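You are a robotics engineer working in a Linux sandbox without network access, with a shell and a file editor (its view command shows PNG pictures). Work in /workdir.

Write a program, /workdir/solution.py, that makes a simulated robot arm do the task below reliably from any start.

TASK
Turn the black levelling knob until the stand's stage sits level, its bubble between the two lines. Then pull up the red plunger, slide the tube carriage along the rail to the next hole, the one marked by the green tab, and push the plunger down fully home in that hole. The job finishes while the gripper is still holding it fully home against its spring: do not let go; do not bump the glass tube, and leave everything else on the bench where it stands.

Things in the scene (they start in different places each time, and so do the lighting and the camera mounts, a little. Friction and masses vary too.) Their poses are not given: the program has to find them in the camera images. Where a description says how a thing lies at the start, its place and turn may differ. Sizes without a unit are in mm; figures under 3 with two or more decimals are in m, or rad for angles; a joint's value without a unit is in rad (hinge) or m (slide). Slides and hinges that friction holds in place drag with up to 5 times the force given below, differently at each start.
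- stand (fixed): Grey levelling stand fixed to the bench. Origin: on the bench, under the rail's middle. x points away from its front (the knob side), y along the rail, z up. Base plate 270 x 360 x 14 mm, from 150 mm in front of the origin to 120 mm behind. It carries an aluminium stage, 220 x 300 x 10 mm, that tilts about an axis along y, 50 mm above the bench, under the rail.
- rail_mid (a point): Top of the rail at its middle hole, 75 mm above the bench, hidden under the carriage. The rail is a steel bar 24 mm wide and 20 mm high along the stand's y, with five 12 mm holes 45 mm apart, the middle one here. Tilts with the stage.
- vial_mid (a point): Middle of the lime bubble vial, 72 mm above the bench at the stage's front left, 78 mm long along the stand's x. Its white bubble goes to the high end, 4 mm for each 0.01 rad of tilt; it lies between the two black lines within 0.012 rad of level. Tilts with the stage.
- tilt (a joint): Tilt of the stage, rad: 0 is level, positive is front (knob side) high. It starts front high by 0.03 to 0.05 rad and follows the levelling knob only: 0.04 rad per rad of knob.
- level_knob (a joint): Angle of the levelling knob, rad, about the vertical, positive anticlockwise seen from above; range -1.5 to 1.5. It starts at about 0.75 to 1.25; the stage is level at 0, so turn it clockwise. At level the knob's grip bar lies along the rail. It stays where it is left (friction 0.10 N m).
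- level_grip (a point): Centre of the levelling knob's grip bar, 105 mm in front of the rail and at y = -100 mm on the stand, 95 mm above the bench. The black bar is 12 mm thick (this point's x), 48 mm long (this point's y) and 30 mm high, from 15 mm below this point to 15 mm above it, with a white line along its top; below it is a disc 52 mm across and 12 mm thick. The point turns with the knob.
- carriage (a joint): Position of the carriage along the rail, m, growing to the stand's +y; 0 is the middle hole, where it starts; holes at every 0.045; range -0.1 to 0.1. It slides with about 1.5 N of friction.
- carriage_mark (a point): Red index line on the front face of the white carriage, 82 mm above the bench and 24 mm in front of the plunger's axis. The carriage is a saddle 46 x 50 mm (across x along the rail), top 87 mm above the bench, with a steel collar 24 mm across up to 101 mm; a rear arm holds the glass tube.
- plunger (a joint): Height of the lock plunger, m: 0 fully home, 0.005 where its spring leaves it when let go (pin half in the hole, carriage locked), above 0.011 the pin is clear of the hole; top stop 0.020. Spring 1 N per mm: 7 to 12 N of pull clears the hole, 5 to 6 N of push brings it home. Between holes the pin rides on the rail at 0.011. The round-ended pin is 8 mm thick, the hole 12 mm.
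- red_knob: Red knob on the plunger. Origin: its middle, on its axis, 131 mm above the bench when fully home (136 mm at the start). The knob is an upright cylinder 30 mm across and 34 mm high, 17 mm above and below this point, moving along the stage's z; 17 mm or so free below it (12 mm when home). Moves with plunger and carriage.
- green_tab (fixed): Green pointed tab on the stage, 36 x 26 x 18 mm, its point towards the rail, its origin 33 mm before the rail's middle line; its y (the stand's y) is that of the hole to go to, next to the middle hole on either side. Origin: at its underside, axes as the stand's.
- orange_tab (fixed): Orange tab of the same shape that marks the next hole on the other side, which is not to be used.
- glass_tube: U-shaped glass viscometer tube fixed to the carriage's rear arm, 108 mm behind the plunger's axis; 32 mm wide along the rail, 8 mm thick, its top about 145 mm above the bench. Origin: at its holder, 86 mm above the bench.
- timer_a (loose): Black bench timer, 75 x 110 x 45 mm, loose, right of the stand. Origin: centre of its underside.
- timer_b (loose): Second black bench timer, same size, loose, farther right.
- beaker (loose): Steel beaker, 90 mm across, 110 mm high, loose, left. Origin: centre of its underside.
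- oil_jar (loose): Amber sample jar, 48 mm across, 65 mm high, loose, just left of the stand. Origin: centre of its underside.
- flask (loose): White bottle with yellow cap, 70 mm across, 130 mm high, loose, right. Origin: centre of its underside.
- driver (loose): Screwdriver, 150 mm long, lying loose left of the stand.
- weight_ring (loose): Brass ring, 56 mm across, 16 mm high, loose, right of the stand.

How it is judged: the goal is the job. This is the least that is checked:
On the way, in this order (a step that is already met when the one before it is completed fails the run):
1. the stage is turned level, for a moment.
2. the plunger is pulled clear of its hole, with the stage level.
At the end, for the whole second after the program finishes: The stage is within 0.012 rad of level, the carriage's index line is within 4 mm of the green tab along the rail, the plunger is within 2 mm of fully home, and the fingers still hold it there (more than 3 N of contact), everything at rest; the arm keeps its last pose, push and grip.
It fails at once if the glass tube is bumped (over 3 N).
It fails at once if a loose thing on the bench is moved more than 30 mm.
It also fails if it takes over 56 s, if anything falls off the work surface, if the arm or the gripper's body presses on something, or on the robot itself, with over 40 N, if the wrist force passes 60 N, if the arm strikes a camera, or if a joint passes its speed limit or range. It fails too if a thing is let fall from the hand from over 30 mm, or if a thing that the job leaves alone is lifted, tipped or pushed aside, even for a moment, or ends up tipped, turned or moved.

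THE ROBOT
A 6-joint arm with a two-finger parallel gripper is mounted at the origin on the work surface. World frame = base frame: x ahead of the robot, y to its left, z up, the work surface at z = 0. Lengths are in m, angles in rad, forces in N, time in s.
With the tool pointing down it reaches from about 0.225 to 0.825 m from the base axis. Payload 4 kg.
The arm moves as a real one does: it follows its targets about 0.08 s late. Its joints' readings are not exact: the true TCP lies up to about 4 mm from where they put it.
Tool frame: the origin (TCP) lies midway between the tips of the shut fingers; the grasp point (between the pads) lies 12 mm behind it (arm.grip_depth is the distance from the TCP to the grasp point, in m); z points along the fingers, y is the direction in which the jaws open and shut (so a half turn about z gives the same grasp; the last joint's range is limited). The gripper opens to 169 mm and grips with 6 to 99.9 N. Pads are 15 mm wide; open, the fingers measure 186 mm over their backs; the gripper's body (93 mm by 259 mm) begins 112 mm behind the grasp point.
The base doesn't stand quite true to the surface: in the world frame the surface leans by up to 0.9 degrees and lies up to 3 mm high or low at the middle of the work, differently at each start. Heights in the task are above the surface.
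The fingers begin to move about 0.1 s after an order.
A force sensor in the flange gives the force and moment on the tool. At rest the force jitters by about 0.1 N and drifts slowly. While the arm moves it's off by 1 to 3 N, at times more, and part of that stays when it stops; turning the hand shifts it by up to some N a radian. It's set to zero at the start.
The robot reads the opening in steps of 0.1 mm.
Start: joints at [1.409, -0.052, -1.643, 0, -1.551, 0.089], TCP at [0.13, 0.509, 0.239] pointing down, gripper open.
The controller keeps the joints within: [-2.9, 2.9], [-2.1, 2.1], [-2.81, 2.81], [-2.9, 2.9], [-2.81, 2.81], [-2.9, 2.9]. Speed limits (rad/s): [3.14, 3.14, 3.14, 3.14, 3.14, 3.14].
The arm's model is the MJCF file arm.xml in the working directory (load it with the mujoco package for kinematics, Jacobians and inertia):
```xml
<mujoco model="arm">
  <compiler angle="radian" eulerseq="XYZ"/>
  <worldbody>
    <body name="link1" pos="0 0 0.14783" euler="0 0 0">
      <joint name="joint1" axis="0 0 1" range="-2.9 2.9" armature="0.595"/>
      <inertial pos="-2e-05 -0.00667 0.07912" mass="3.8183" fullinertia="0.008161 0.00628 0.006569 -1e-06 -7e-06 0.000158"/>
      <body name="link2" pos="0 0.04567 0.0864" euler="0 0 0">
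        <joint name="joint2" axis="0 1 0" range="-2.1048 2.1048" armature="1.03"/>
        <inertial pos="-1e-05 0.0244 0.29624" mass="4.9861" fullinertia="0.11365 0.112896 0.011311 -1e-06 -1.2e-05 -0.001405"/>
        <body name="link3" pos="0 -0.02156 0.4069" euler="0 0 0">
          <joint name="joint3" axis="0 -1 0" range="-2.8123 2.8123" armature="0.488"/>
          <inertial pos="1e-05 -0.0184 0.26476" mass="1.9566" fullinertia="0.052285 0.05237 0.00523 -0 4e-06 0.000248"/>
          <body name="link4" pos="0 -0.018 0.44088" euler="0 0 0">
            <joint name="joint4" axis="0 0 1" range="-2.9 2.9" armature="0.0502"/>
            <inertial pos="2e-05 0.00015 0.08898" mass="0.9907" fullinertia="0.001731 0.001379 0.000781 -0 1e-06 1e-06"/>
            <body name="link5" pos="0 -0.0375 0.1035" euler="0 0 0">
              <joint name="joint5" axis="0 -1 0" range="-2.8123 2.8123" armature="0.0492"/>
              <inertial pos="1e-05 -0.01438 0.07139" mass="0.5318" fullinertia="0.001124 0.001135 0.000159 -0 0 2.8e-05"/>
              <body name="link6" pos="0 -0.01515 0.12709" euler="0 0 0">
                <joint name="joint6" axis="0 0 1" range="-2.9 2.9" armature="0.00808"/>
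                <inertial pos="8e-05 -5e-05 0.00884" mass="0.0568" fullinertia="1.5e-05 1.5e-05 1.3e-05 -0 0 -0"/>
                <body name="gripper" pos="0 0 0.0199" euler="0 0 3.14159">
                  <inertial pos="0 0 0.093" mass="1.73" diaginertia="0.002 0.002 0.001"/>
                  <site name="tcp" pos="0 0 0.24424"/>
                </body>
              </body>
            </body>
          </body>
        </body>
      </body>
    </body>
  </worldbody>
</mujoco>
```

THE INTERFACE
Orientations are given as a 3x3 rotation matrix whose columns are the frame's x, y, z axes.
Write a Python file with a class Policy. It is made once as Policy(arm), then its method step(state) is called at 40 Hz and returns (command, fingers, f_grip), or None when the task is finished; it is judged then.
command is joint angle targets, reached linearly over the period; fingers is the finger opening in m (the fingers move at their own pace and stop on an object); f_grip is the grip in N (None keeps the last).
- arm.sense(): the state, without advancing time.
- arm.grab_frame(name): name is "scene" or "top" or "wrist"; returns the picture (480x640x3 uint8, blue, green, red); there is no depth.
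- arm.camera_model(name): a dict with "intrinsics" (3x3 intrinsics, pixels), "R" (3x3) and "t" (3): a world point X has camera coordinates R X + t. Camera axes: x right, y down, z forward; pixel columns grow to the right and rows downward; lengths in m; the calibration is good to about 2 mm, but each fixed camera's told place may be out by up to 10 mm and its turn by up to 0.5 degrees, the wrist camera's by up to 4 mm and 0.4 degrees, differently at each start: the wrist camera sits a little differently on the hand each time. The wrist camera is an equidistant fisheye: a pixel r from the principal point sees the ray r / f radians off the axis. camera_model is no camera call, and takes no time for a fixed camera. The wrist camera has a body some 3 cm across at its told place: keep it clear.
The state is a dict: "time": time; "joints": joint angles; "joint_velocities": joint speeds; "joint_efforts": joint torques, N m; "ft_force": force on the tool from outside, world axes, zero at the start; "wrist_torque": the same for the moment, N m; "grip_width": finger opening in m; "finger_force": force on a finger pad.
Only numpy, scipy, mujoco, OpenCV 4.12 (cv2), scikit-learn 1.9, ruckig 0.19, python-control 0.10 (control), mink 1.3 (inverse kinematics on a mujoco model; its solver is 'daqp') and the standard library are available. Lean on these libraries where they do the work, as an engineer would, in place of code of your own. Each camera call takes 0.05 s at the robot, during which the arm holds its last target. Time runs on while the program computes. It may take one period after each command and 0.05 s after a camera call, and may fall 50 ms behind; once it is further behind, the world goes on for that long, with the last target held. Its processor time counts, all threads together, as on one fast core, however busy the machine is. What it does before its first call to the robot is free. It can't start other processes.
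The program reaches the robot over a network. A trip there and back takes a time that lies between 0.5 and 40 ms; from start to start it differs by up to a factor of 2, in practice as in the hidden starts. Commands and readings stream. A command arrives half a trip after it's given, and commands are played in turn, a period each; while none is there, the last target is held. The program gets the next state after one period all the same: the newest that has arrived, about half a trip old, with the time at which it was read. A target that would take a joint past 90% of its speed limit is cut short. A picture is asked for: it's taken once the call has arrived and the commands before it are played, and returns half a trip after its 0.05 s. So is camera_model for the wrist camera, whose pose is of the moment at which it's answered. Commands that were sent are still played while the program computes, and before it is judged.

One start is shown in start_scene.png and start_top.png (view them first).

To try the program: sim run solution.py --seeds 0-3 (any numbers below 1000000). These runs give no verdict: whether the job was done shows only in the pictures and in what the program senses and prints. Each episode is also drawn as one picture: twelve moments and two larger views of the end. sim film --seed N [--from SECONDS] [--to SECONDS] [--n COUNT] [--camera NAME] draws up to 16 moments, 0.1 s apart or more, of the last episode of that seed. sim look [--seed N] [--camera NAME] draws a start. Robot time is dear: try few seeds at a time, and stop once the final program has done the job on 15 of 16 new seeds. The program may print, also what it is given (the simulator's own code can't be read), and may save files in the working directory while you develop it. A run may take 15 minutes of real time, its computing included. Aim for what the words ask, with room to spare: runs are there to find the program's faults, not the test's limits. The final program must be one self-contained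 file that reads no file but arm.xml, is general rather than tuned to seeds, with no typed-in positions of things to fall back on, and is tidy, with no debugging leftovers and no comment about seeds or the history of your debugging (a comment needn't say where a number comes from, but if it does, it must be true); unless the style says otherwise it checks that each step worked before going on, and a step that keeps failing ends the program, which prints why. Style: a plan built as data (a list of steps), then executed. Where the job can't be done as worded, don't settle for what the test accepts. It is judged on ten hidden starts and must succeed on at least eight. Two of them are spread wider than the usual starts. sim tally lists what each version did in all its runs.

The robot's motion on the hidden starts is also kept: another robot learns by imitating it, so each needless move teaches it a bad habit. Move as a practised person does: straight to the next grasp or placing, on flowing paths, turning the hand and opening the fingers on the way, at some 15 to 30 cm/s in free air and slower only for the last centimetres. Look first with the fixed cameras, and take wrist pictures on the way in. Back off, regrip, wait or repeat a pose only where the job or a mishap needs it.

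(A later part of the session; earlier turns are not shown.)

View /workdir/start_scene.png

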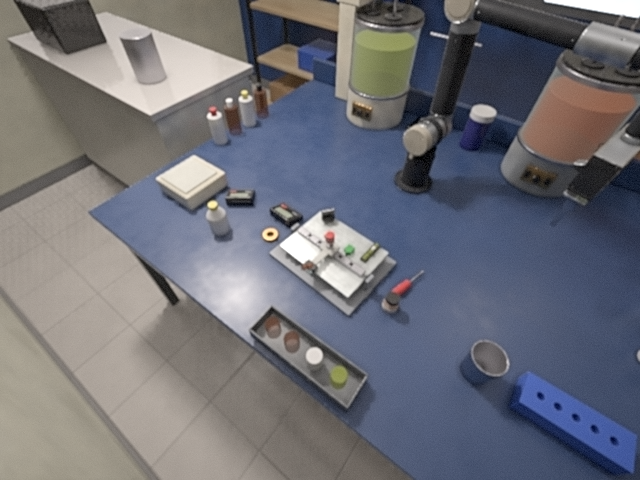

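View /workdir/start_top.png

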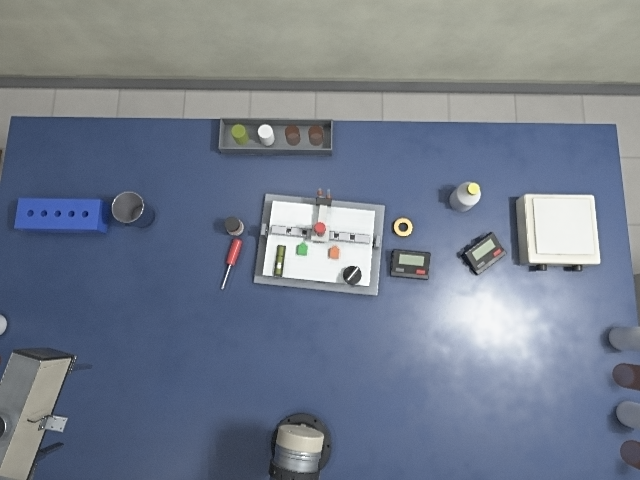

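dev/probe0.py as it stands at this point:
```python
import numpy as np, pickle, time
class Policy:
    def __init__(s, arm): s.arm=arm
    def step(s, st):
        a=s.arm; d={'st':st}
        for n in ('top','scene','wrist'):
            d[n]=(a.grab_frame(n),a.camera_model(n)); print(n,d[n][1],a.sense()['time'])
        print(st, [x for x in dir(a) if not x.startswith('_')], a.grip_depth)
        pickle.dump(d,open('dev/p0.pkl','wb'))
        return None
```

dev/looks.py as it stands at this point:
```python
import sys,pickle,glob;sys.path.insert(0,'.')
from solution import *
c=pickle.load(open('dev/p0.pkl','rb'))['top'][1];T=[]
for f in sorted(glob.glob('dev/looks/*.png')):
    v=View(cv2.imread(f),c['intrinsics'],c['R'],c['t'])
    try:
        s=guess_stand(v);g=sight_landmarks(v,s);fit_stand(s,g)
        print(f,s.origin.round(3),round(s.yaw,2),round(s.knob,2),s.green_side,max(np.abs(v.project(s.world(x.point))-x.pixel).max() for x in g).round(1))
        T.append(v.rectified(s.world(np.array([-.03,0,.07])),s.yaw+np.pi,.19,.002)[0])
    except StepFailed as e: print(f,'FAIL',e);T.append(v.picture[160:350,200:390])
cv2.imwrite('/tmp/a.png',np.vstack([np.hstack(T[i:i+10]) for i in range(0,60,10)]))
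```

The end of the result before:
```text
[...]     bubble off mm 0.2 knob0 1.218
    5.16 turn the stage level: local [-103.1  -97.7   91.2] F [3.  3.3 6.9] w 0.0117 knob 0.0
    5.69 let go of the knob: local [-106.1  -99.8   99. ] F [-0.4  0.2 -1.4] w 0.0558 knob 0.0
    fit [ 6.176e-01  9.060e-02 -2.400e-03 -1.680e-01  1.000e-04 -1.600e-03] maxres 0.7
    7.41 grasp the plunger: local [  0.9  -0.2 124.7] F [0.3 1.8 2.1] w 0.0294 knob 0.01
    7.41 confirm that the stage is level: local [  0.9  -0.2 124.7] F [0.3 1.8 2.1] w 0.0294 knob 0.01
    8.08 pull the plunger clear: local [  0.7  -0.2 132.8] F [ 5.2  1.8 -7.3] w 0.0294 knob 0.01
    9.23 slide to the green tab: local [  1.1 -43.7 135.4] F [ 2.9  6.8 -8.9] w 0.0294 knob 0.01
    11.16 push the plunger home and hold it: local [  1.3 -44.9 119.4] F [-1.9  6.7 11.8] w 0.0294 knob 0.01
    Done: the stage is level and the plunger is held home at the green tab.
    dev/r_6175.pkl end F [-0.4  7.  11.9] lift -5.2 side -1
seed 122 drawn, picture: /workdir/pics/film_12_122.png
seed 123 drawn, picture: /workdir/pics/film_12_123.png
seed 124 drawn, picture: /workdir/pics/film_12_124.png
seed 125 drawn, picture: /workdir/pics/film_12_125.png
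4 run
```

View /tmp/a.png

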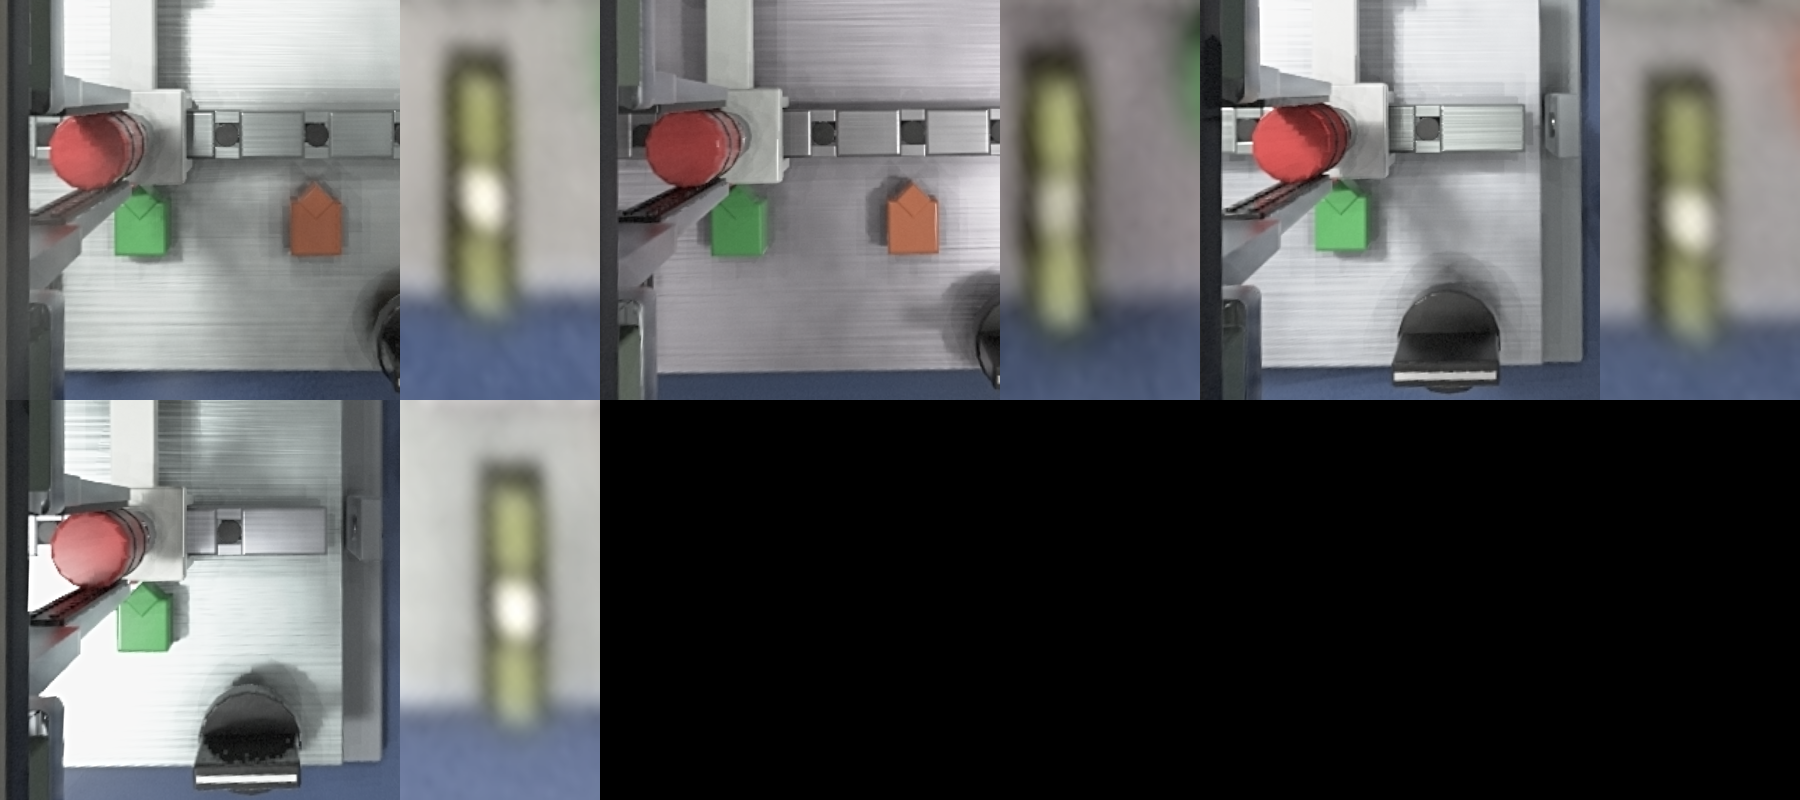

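```bash
cd /workdir; cat > dev/wide.py <<'E'
import sys,pickle;sys.path.insert(0,'.')
from solution import *
d=pickle.load(open('dev/p0.pkl','rb'))
class A:
    grip_depth=.0115
    def sense(s): return d['st']
    def camera_model(s,n): return d[n][1]
lo=np.full(6,9.);hi=-lo;vm=0;em=0
for x,y,yaw,k in itertools.product((.45,.68),(-.25,.25),(-.55,.55),(.6,1.45)):
    r=Robot(A());j=Job(r);j.stand=Stand(np.array([x,y,0]),yaw,k,1);Q=[]
    t,a=j.bar_pose();j.stand.knob=0;p,b=j.plunger_pose()
    for pos,w in (([*t[:2],.195],a),(t,a),(t,b),([*p[:2],.195],b),(p,b),(p+.045*j.stand.axis(1),b)):
        r.head_for(pos,w,FREE_SPEED)
        while r.strokes: Q.append(r.command()[0])
        em=max(em,np.linalg.norm(r.hand_frame(Q[-1])[:3,3]-pos))
    Q=np.array(Q);lo=np.minimum(lo,Q.min(0));hi=np.maximum(hi,Q.max(0));vm=max(vm,np.abs(np.diff(Q,axis=0)).max()/PERIOD)
print(lo.round(2),hi.round(2),vm,em)
E
python dev/wide.py; awk 'length>112' solution.py; sed -n '1,60p;255,600p' solution.py
```

```text
[-0.68 -0.84 -2.23 -0.   -1.75 -1.1 ] [ 1.41  0.57 -1.04  0.   -1.28  2.86] 1.3000000000000433 1.3560019062947078e-14
        require(held and abs(found - width) < 0.004, f"no firm hold, with the fingers {found * 1e3:.0f} mm apart")
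"""Level the viscometer stand, then move its carriage to the green tab's hole and hold the plunger home.

The top camera finds the stand; a wrist picture on the way in to each grasp refines it. The hand
points down throughout, so a pose is (x, y, z, yaw). While it holds something, the hand yields to
sideways force, so that the mechanism guides it. The job itself is PLAN, at the end of the file.
"""
import itertools
from collections import deque
from dataclasses import dataclass, replace
from typing import Callable

import cv2
import mink
import mujoco
import numpy as np
import ruckig
from scipy.interpolate import CubicHermiteSpline
from scipy.optimize import least_squares

PERIOD = 0.025
EXPOSURE_AGE = 0.055        # a picture is this much older than the first state read after it
LAG_PERIODS = 6             # from giving a target to reading that the arm is there
UP = np.array([0.0, 0.0, 1.0])

# The stand's geometry, in its own frame with the stage level (m, rad).
TILT_AXIS = np.array([0.0, 0.0, 0.050])
TILT_PER_KNOB = 0.04
BUBBLE_PER_KNOB = 0.016
HOLE_PITCH = 0.045
BAR_TOP = np.array([-0.105, -0.100, 0.110])
BAR_THICKNESS = 0.012
PLUNGER = np.array([0.0, 0.0, 0.136])       # middle of the red knob when let go
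PLUNGER_TOP = np.array([0.0, 0.0, 0.153])
PLUNGER_WIDTH = 0.030
PLUNGER_REST = 0.005                        # its height above home when let go
TAB = np.array([-0.047, 0.0, 0.064])        # middle of a tab's body, apart from its y
VIAL = np.array([-0.088, 0.105, 0.072])

# How the job is done.
OPENING = 0.056
HOVER_HEIGHT = 0.195        # fingertips above the bench when travelling, clear of the whole stand
BAR_TIP_HEIGHT = 0.091      # fingertips above the bench when holding the bar
LIFT = 0.0105               # puts the plunger midway between clear of the hole and its top stop
PUSH = 13.0                 # more than twice what the spring needs, so the plunger is on its stop
LIGHT_GRIP, BAR_GRIP, PLUNGER_GRIP = 12.0, 70.0, 45.0
FREE_SPEED, APPROACH_SPEED, WORK_SPEED = 0.28, 0.16, 0.09
TURN_RATE = 1.3
COMPLIANCE = 0.0005         # m/s of yielding per N
FORCE_DEADBAND = 1.5
TRIM_RATE = 3.5             # per second, at which the arm's sag under load is taken up
TRIM_DEADBAND = 0.0003
FORCE_LIMIT = 35.0
BUBBLE_TOLERANCE = 0.0065   # the vial's lines, plus the scene camera's blur

# Colour: (lowest hue, highest hue, least saturation), on OpenCV's scales.
COLOURS = {"red": (168, 5, 50), "orange": (4, 20, 45), "green": (48, 85, 40), "lime": (25, 48, 50)}
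BLOB_AREAS = (2e-4, 20e-4)  # of a tab or the red knob, seen from any side


class StepFailed(Exception):


def find_bubble(view, stand):
    """The bubble's x on the stand, plus an error that is fixed for the camera; None if it is unclear."""
    patch, grid = view.rectified(stand.world(stand.tilted(VIAL)), stand.yaw, 0.08, 0.001)
    rows, columns = np.nonzero(cv2.morphologyEx(colour_mask(patch, "lime"), cv2.MORPH_OPEN, np.ones((9, 9))))
    if len(rows) < 200:
        return None
    column, rear_end = np.clip(int(np.median(columns)), 3, len(grid) - 4), rows.max()
    inside = slice(max(rear_end - 68, 0), max(rear_end - 15, 1))
    blue = patch[inside, column - 3:column + 4, 0].mean(axis=1)
    if np.ptp(blue) < 40:
        return None
    return np.average(grid[inside], weights=np.maximum(blue - blue.min() - 0.65 * np.ptp(blue), 0.0))


# ---------------------------------------------------------------- motion

class Stroke:
    """A straight, jerk-limited change of pose from rest to rest. Strokes that overlap in time add up."""

    def __init__(self, change, speed):
        self.change, self.age = change, 0.0
        # The stroke's extent is the time it would take at full speed.
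        self.extent = max(np.linalg.norm(change[:3]) / speed, abs(change[3]) / TURN_RATE, 1e-4)
        request = ruckig.InputParameter(1)
        request.target_position = [self.extent]
        request.max_velocity, request.max_acceleration, request.max_jerk = [1.0], [3.5], [24.0]
        self.profile = ruckig.Trajectory(1)
        ruckig.Ruckig(1).calculate(request, self.profile)

    def time_left(self):
        return self.profile.duration - self.age

    def remainder(self):
        done = self.profile.at_time(min(self.age, self.profile.duration))[0][0]
        return self.change * (1.0 - done / self.extent)


class Robot:
    """The arm, commanded by hand pose. The methods that take time are generators of commands."""

    def __init__(self, arm):
        self.arm = arm
        model = mujoco.MjModel.from_xml_path("arm.xml")
        self.reader, self.solver = mink.Configuration(model), mink.Configuration(model)
        self.task = mink.FrameTask("tcp", "site", position_cost=1.0, orientation_cost=1.0)
        self.limits = [mink.ConfigurationLimit(model)]

        self.observe(arm.sense())
        self.solver.update(self.state["joints"])
        self.start_yaw = self.pose[3]
        self.goal, self.strokes = self.pose.copy(), []
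        self.past_targets, self.trim = deque([self.goal.copy()], LAG_PERIODS), np.zeros(3)
        self.opening, self.grip = OPENING, LIGHT_GRIP
        self.turning_bias, self.fixed_bias = np.zeros(3), np.zeros(3)

        wrist, hand = arm.camera_model("wrist"), self.hand_frame(self.state["joints"])
        self.wrist_intrinsics = wrist["intrinsics"]
        self.wrist_mount = np.column_stack([wrist["R"], wrist["t"]]) @ hand

    def hand_frame(self, joints):
        self.reader.update(joints)
        return self.reader.get_transform_frame_to_world("tcp", "site").as_matrix()

    def observe(self, state):
        self.state = state
        hand = self.hand_frame(state["joints"])
        self.pose = np.array([*hand[:3, 3], np.arctan2(hand[1, 0], hand[0, 0])])

    def fixed_view(self, name):
        camera = self.arm.camera_model(name)
        return View(self.arm.grab_frame(name), camera["intrinsics"], camera["R"], camera["t"])

    def wrist_view(self):
        """A wrist picture, placed by the joints at its exposure, so the arm need not be at rest."""
        before, picture, after = self.state, self.arm.grab_frame("wrist"), self.arm.sense()
        joints = CubicHermiteSpline(*([state[key] for state in (before, after)]
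                                      for key in ("time", "joints", "joint_velocities")))
        hand = self.hand_frame(joints(max(after["time"] - EXPOSURE_AGE, before["time"])))
        camera = self.wrist_mount @ np.linalg.inv(hand)
        return View(picture, self.wrist_intrinsics, camera[:, :3], camera[:, 3], hand[:3, :3])

    def turn_effect(self):
        """Maps a force bias that turns with the hand to the shift it has made since the start."""
        return rot_z(self.pose[3] - self.start_yaw) - np.eye(3)

    def tare(self):
        """Zeroes the force, with the hand free."""
        reading = self.state["ft_force"]
        if abs(wrap(self.pose[3] - self.start_yaw)) > 0.5:
            self.turning_bias = np.linalg.lstsq(self.turn_effect(), reading, rcond=1e-3)[0]
        self.fixed_bias = reading - self.turn_effect() @ self.turning_bias

    def force(self):
        return self.state["ft_force"] - self.turn_effect() @ self.turning_bias - self.fixed_bias

    def target(self):
        return self.goal - sum(stroke.remainder() for stroke in self.strokes)

    def time_left(self):
        return max((stroke.time_left() for stroke in self.strokes), default=0.0)

    def distance_to_go(self):
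        return np.linalg.norm((self.goal - self.pose)[:3])

    def head_for(self, position, yaw, speed):
        goal = np.array([*position, yaw])
        self.strokes.append(Stroke(goal - self.goal, speed))
        self.goal = goal
        return self.strokes[-1]

    def shift(self, displacement, speed):
        self.head_for(self.goal[:3] + displacement, self.goal[3], speed)

    def halt(self):
        """Drops the path and stays where the hand is, until the load on it has eased."""
        self.goal, self.strokes = np.array([*self.pose[:3], self.target()[3]]), []
        self.past_targets, self.trim = deque([self.goal.copy()], LAG_PERIODS), np.zeros(3)
        for _ in range(2 * LAG_PERIODS):
            yield self.command()

    def command(self):
        for stroke in self.strokes:
            stroke.age += PERIOD
        self.strokes = [stroke for stroke in self.strokes if stroke.time_left() > 0]
        target = self.target()
        self.past_targets.append(target)
        axes = mink.SO3.from_matrix(rot_z(target[3]) @ np.diag([1.0, -1.0, -1.0]))
        self.task.set_target(mink.SE3.from_rotation_and_translation(axes, target[:3] + self.trim))
        for _ in range(2):
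            change = mink.solve_ik(self.solver, [self.task], 1.0, "daqp", damping=1e-6, limits=self.limits)
            self.solver.integrate_inplace(change, 1.0)
        return self.solver.q.copy(), self.opening, self.grip

    def run(self, until, patience=1.0, yield_along=(), insist_along=(), drift=None, force_limit=FORCE_LIMIT):
        """Plays the strokes until a condition holds, or for patience seconds past their end.

        Along the unit vectors yield_along the hand gives way to force; along insist_along it keeps
        to its path in spite of force; drift() is an extra velocity. Returns whether the condition held.
        """
        for _ in range(round((self.time_left() + patience) / PERIOD)):
            if until():
                return True
            force = self.force()
            if np.linalg.norm(force) > force_limit:
                yield from self.halt()
                raise StepFailed(f"the hand met a force of {np.linalg.norm(force):.0f} N")
            for axis in yield_along:
                self.goal[:3] += COMPLIANCE * PERIOD * beyond(force @ axis, FORCE_DEADBAND) * axis
            for axis in insist_along:
                sag = (self.past_targets[0] - self.pose)[:3] @ axis
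                self.trim += TRIM_RATE * PERIOD * beyond(sag, TRIM_DEADBAND) * axis
            if drift is not None:
                self.goal[:3] += PERIOD * drift()
            yield self.command()
        return until()


def steadily(condition, seconds):
    """A condition that is true once the given one has held for this long."""
    periods = 0

    def held():
        nonlocal periods
        periods = periods + 1 if condition() else 0
        return periods * PERIOD >= seconds
    return held


# ---------------------------------------------------------------- the job

class Job:
    """The steps of the task. Each checks its outcome and raises StepFailed if it is wrong."""

    def __init__(self, robot):
        self.robot = robot
        self.stand = None
        self.side_view = None       # from the scene camera, before the knob is turned
        self.sightings = []         # from the wrist camera
        self.first_knob = None      # the knob's angle before it is turned
        self.plunger_grasp = None   # hand position with the plunger at rest in the middle hole
        self.hole_search = iter((0.003, -0.006))

    def bar_pose(self):
        """Fingertip position and hand yaw with the jaws across the bar."""
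        tips = self.stand.world([*BAR_TOP[:2], BAR_TIP_HEIGHT])
        return tips, self.stand.yaw + self.stand.knob - np.pi / 2

    def plunger_pose(self):
        """The jaws close across the rail, so that gripping does not shift the carriage."""
        tips = self.stand.world(self.stand.tilted(PLUNGER)) - self.robot.arm.grip_depth * UP
        return tips, self.stand.yaw - np.pi / 2

    def find_stand(self):
        self.side_view, view = self.robot.fixed_view("scene"), self.robot.fixed_view("top")
        self.stand = guess_stand(view)
        fit_stand(self.stand, sight_landmarks(view, self.stand))

    def grasp(self, pose, width, grip):
        """Swings in over a part, looks on the way, comes down and closes on it, centred by feel."""
        robot = self.robot
        tips, yaw = pose()
        robot.head_for([*tips[:2], self.stand.origin[2] + HOVER_HEIGHT], yaw, FREE_SPEED)
        yield from robot.run(lambda: robot.time_left() < 0.4)
        descent = robot.head_for(tips, yaw, APPROACH_SPEED)
        yield from robot.run(lambda: descent.age > 0.25)
        sightings = self.sightings + sight_landmarks(robot.wrist_view(), self.stand)
        fit_stand(self.stand, sightings)
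        self.sightings = sightings

        tips, yaw = pose()
        robot.head_for(tips, yaw, FREE_SPEED)
        yield from robot.run(lambda: robot.pose[2] < tips[2] + 0.045)
        robot.tare()
        arrived = yield from robot.run(lambda: robot.distance_to_go() < 0.003, force_limit=18.0)
        require(arrived, "the hand did not get down to the part")

        robot.tare()
        robot.opening, robot.grip = 0.0, LIGHT_GRIP
        jaws = [rot_z(robot.goal[3])[:, 1]]
        yield from robot.run(lambda: robot.state["grip_width"] < width + 0.002, 2.0, jaws)
        robot.grip = grip
        held = yield from robot.run(lambda: robot.state["finger_force"] > 0.6 * grip
                                    and abs(robot.force() @ jaws[0]) < 6.0, 1.5, jaws)
        found = robot.state["grip_width"]
        require(held and abs(found - width) < 0.004, f"no firm hold, with the fingers {found * 1e3:.0f} mm apart")

    def grasp_bar(self):
        yield from self.grasp(self.bar_pose, BAR_THICKNESS, BAR_GRIP)
        self.first_knob = self.stand.knob

    def grasp_plunger(self):
        yield from self.grasp(self.plunger_pose, PLUNGER_WIDTH, PLUNGER_GRIP)
        self.plunger_grasp = self.robot.pose[:3].copy()

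    def let_go(self):
        """Opens and starts to rise; returns early enough for the next stroke to round the corner."""
        robot = self.robot
        robot.opening = OPENING
        free = min(robot.state["grip_width"] + 0.006, OPENING - 0.002)
        opened = yield from robot.run(lambda: robot.state["grip_width"] > free, force_limit=np.inf)
        require(opened, "the fingers did not open")
        robot.head_for([*robot.goal[:2], self.stand.origin[2] + HOVER_HEIGHT], robot.goal[3], FREE_SPEED)
        yield from robot.run(lambda: robot.time_left() < 0.52, force_limit=np.inf)

    def bubble_offset(self):
        """The bubble's distance in front of the vial's middle, from how far it has come; None if unclear."""
        before = find_bubble(self.side_view, replace(self.stand, knob=self.first_knob))
        after = find_bubble(self.robot.fixed_view("scene"), self.stand)
        if before is None or after is None:
            return None
        first_offset = BUBBLE_PER_KNOB * self.first_knob
        offset = first_offset - (after - before)
        return offset if abs(offset) < first_offset + 0.003 else None

    def level_stage(self):
        robot, stand = self.robot, self.stand
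        level_yaw = robot.goal[3] - stand.knob
        robot.head_for(robot.goal[:3], level_yaw, WORK_SPEED)
        try:
            turned = yield from robot.run(lambda: abs(wrap(robot.pose[3] - level_yaw)) < 0.03,
                                          yield_along=np.eye(3)[:2])
        finally:
            stand.knob = robot.goal[3] - level_yaw
        require(turned, "the knob did not turn all the way")

        offset = self.bubble_offset()
        if offset is None:
            print("The bubble can't be made out; the knob's bar alone will show whether the stage is level.")
        elif abs(offset) > BUBBLE_TOLERANCE:
            stand.knob = offset / BUBBLE_PER_KNOB
            raise StepFailed(f"the bubble is {offset * 1e3:.1f} mm off the vial's middle")

    def confirm_level(self):
        """The last wrist picture shows how the knob was left."""
        require(abs(self.stand.knob) < 0.25, f"the knob's bar is {self.stand.knob:.2f} rad off the rail's line")

    def lift(self):
        """How far the hand is above where it took hold of the plunger."""
        return self.robot.pose[2] - self.plunger_grasp[2]

    def pull_plunger(self):
        robot = self.robot
        robot.shift((self.plunger_grasp[2] + LIFT - robot.goal[2]) * UP, APPROACH_SPEED)
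        clear = yield from robot.run(lambda: self.lift() > LIFT - 0.0025 and robot.force()[2] < -4.0,
                                     1.5, yield_along=[self.stand.axis(0)], insist_along=[UP])
        require(clear, f"the plunger did not come up (pull {-robot.force()[2]:.0f} N)")

    def slide_carriage(self):
        robot, rail = self.robot, self.stand.axis(1)

        def short_of_hole(position):
            return self.stand.green_side * HOLE_PITCH - (position[:3] - self.plunger_grasp) @ rail

        robot.shift(short_of_hole(robot.goal) * rail, WORK_SPEED)
        there = yield from robot.run(lambda: abs(short_of_hole(robot.pose)) < 0.0015,
                                     2.0, yield_along=[self.stand.axis(0)], insist_along=[rail, UP])
        require(there, f"the carriage stopped {abs(short_of_hole(robot.pose)) * 1e3:.0f} mm from the hole")

    def push_home(self):
        robot = self.robot

        def sinking():
            """Briskly while home is far and nothing resists, then by force alone."""
            lacking = PUSH - robot.force()[2]
            above_home = max(self.lift() + PLUNGER_REST, 0.0) if lacking > 3.0 else 0.0
            return -(2.0 * above_home + COMPLIANCE * lacking) * UP

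        pressed = yield from robot.run(steadily(lambda: abs(robot.force()[2] - PUSH) < 2.5, 0.3), 4.0,
                                       yield_along=[self.stand.axis(0)], insist_along=[self.stand.axis(1)],
                                       drift=sinking)
        require(pressed, f"the push did not settle ({robot.force()[2]:.0f} N)")
        require(self.lift() < 0.002 - PLUNGER_REST, "the plunger stopped short of home")
        require(abs(robot.state["grip_width"] - PLUNGER_WIDTH) < 0.004, "the plunger is no longer held")

    def try_beside(self):
        """Lifts the pin again and moves it a little along the rail."""
        yield from self.pull_plunger()
        self.robot.shift(next(self.hole_search) * self.stand.green_side * self.stand.axis(1), WORK_SPEED)
        yield from self.robot.run(lambda: self.robot.distance_to_go() < 0.0015,
                                  insist_along=[self.stand.axis(1), UP])


@dataclass
class Step:
    name: str
    action: Callable            # a generator of commands, or a plain function if nothing moves
    recovery: Callable = None   # done before the action is tried again
    tries: int = 3


PLAN = [
    Step("find the stand", Job.find_stand),
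    Step("grasp the levelling knob", Job.grasp_bar, recovery=Job.let_go),
    Step("turn the stage level", Job.level_stage),
    Step("let go of the knob", Job.let_go),
    Step("grasp the plunger", Job.grasp_plunger, recovery=Job.let_go),
    Step("confirm that the stage is level", Job.confirm_level, tries=1),
    Step("pull the plunger clear", Job.pull_plunger),
    Step("slide to the green tab", Job.slide_carriage, recovery=Job.pull_plunger),
    Step("push the plunger home and hold it", Job.push_home, recovery=Job.try_beside),
]


def execute(plan, job):
```

```bash
cd /workdir; python - <<'E'
s=open('solution.py').read()
s=s.replace('''< 0.004, f"no firm hold, with''','''< 0.004,
                f"no firm hold, with''').replace("# its height above home when let go","# the plunger's height above home when let go")
open('solution.py','w').write(s)
E
sim run solution.py --seeds 2001-2008
```

```text
seed 2001: ran (12.92 s)
  peaks (forces smoothed over 0.04 s; joint_speed as a share of its limit): {'wrist_N': 14.41, 'joint_speed': 0.42}
  printed:
    Done: the stage is level and the plunger is held home at the green tab.
seed 2002: ran (12.02 s)
  peaks (forces smoothed over 0.04 s; joint_speed as a share of its limit): {'wrist_N': 13.9, 'joint_speed': 0.41}
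  printed:
    Done: the stage is level and the plunger is held home at the green tab.
seed 2003: ran (11.89 s)
  peaks (forces smoothed over 0.04 s; joint_speed as a share of its limit): {'wrist_N': 13.87, 'joint_speed': 0.41}
  printed:
    Done: the stage is level and the plunger is held home at the green tab.
seed 2004: ran (12.01 s)
  peaks (forces smoothed over 0.04 s; joint_speed as a share of its limit): {'wrist_N': 13.81, 'joint_speed': 0.41}
  printed:
    Done: the stage is level and the plunger is held home at the green tab.
seed 2005: ran (12.09 s)
  peaks (forces smoothed over 0.04 s; joint_speed as a share of its limit): {'wrist_N': 14.64, 'joint_speed': 0.42}
  printed:
    Done: the stage is level and the plunger is held home at the green tab.
seed 2006: ran (12.73 s)
  peaks (forces smoothed over 0.04 s; joint_speed as a share of its limit): {'wrist_N': 13.55, 'joint_speed': 0.42}
  printed:
    Done: the stage is level and the plunger is held home at the green tab.
seed 2007: ran (12.81 s)
  peaks (forces smoothed over 0.04 s; joint_speed as a share of its limit): {'wrist_N': 13.47, 'joint_speed': 0.42}
  printed:
    Done: the stage is level and the plunger is held home at the green tab.
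seed 2008: ran (12.58 s)
  peaks (forces smoothed over 0.04 s; joint_speed as a share of its limit): {'wrist_N': 13.19, 'joint_speed': 0.42}
  printed:
    Done: the stage is level and the plunger is held home at the green tab.
seed 2001 drawn, picture: /workdir/pics/film_20_2001.png
seed 2002 drawn, picture: /workdir/pics/film_20_2002.png
seed 2003 drawn, picture: /workdir/pics/film_20_2003.png
seed 2004 drawn, picture: /workdir/pics/film_20_2004.png
seed 2005 drawn, picture: /workdir/pics/film_20_2005.png
seed 2006 drawn, picture: /workdir/pics/film_20_2006.png
seed 2007 drawn, picture: /workdir/pics/film_20_2007.png
seed 2008 drawn, picture: /workdir/pics/film_20_2008.png
8 run
```

```bash
cd /workdir; sim run solution.py --seeds 2009-2016 | grep -v drawn; python - <<'E'
import cv2,glob,numpy as np
T=[]
for s in range(2001,2017):
    im=cv2.imread(glob.glob(f'pics/film_*_{s}.png')[-1])[675:]
    t=cv2.resize(im[110:300,200:460],None,fx=1.8,fy=1.8,interpolation=cv2.INTER_CUBIC);cv2.putText(t,str(s),(5,20),0,.7,(0,255,255),2);T.append(t)
cv2.imwrite('/tmp/a.png',np.vstack([np.hstack(T[i:i+4]) for i in range(0,16,4)]))
E
sim film --seed 2012 --from 2 --to 12.5 --n 16 --camera wrist; sim tally
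```

View /tmp/a.png

```text
seed 2009: ran (12.43 s)
  peaks (forces smoothed over 0.04 s; joint_speed as a share of its limit): {'wrist_N': 14.52, 'joint_speed': 0.42}
  printed:
    Done: the stage is level and the plunger is held home at the green tab.
seed 2010: ran (12.19 s)
  peaks (forces smoothed over 0.04 s; joint_speed as a share of its limit): {'wrist_N': 13.2, 'joint_speed': 0.42}
  printed:
    Done: the stage is level and the plunger is held home at the green tab.
seed 2011: ran (11.37 s)
  peaks (forces smoothed over 0.04 s; joint_speed as a share of its limit): {'wrist_N': 13.36, 'joint_speed': 0.42}
  printed:
    Done: the stage is level and the plunger is held home at the green tab.
seed 2012: ran (12.02 s)
  peaks (forces smoothed over 0.04 s; joint_speed as a share of its limit): {'wrist_N': 14.61, 'joint_speed': 0.42}
  printed:
    Done: the stage is level and the plunger is held home at the green tab.
seed 2013: ran (12.37 s)
  peaks (forces smoothed over 0.04 s; joint_speed as a share of its limit): {'wrist_N': 15.67, 'joint_speed': 0.41}
  printed:
    Done: the stage is level and the plunger is held home at the green tab.
seed 2014: ran (11.82 s)
  peaks (forces smoothed over 0.04 s; joint_speed as a share of its limit): {'wrist_N': 14.76, 'joint_speed': 0.42}
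  printed:
    Done: the stage is level and the plunger is held home at the green tab.
seed 2015: ran (12.6 s)
  peaks (forces smoothed over 0.04 s; joint_speed as a share of its limit): {'wrist_N': 13.34, 'joint_speed': 0.42}
  printed:
    Done: the stage is level and the plunger is held home at the green tab.
seed 2016: ran (12.95 s)
  peaks (forces smoothed over 0.04 s; joint_speed as a share of its limit): {'wrist_N': 14.54, 'joint_speed': 0.42}
  printed:
    Done: the stage is level and the plunger is held home at the green tab.
8 run
picture: /workdir/pics/part_0_2012.png
version 1, dev/probe0.py: 1 runs, on seeds 0; peak wrist force 0 N, highest fall 0 mm, largest shift of a thing to be left alone 0 mm
version 2, dev/probe1.py: 2 runs, on seeds 0-1; peak wrist force 4 N, highest fall 0 mm, largest shift of a thing to be left alone 0 mm
version 3, dev/t.py: 1 runs, on seeds 0; peak wrist force 14 N, highest fall 0 mm, largest shift of a thing to be left alone 0 mm
version 4, dev/t.py: 2 runs, on seeds 5-6; peak wrist force 12 N, highest fall 0 mm, largest shift of a thing to be left alone 0 mm
version 5, dev/t.py: 2 runs, on seeds 5-6; peak wrist force 15 N, highest fall 0 mm, largest shift of a thing to be left alone 0 mm
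version 6, dev/t.py: 4 runs, on seeds 122-125; peak wrist force 15 N, highest fall 0 mm, largest shift of a thing to be left alone 0 mm
version 7, solution.py as it stands: 16 runs, on seeds 2001-2016; peak wrist force 16 N, highest fall 0 mm, largest shift of a thing to be left alone 0 mm
```

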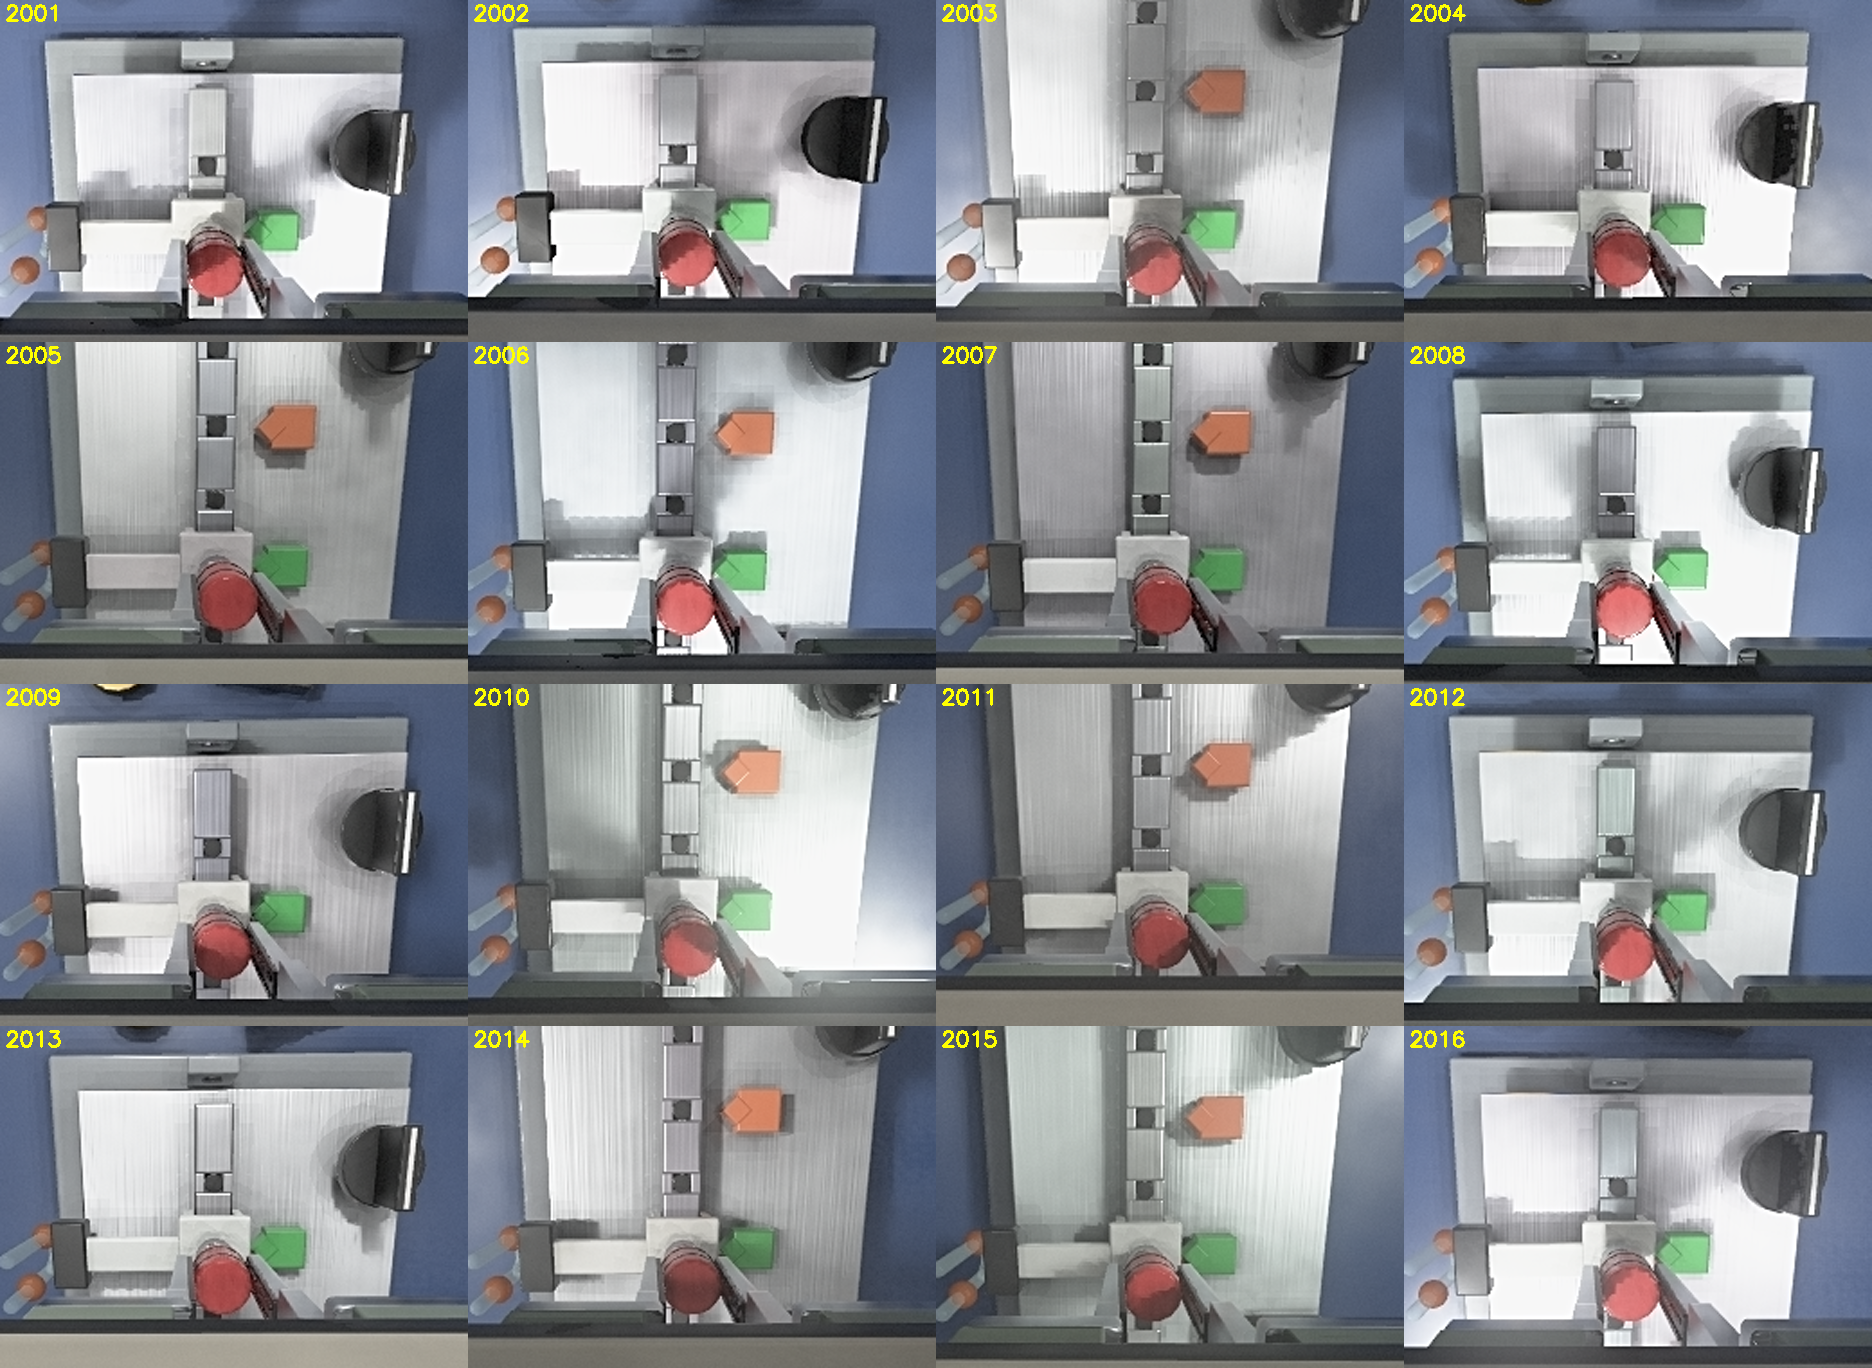

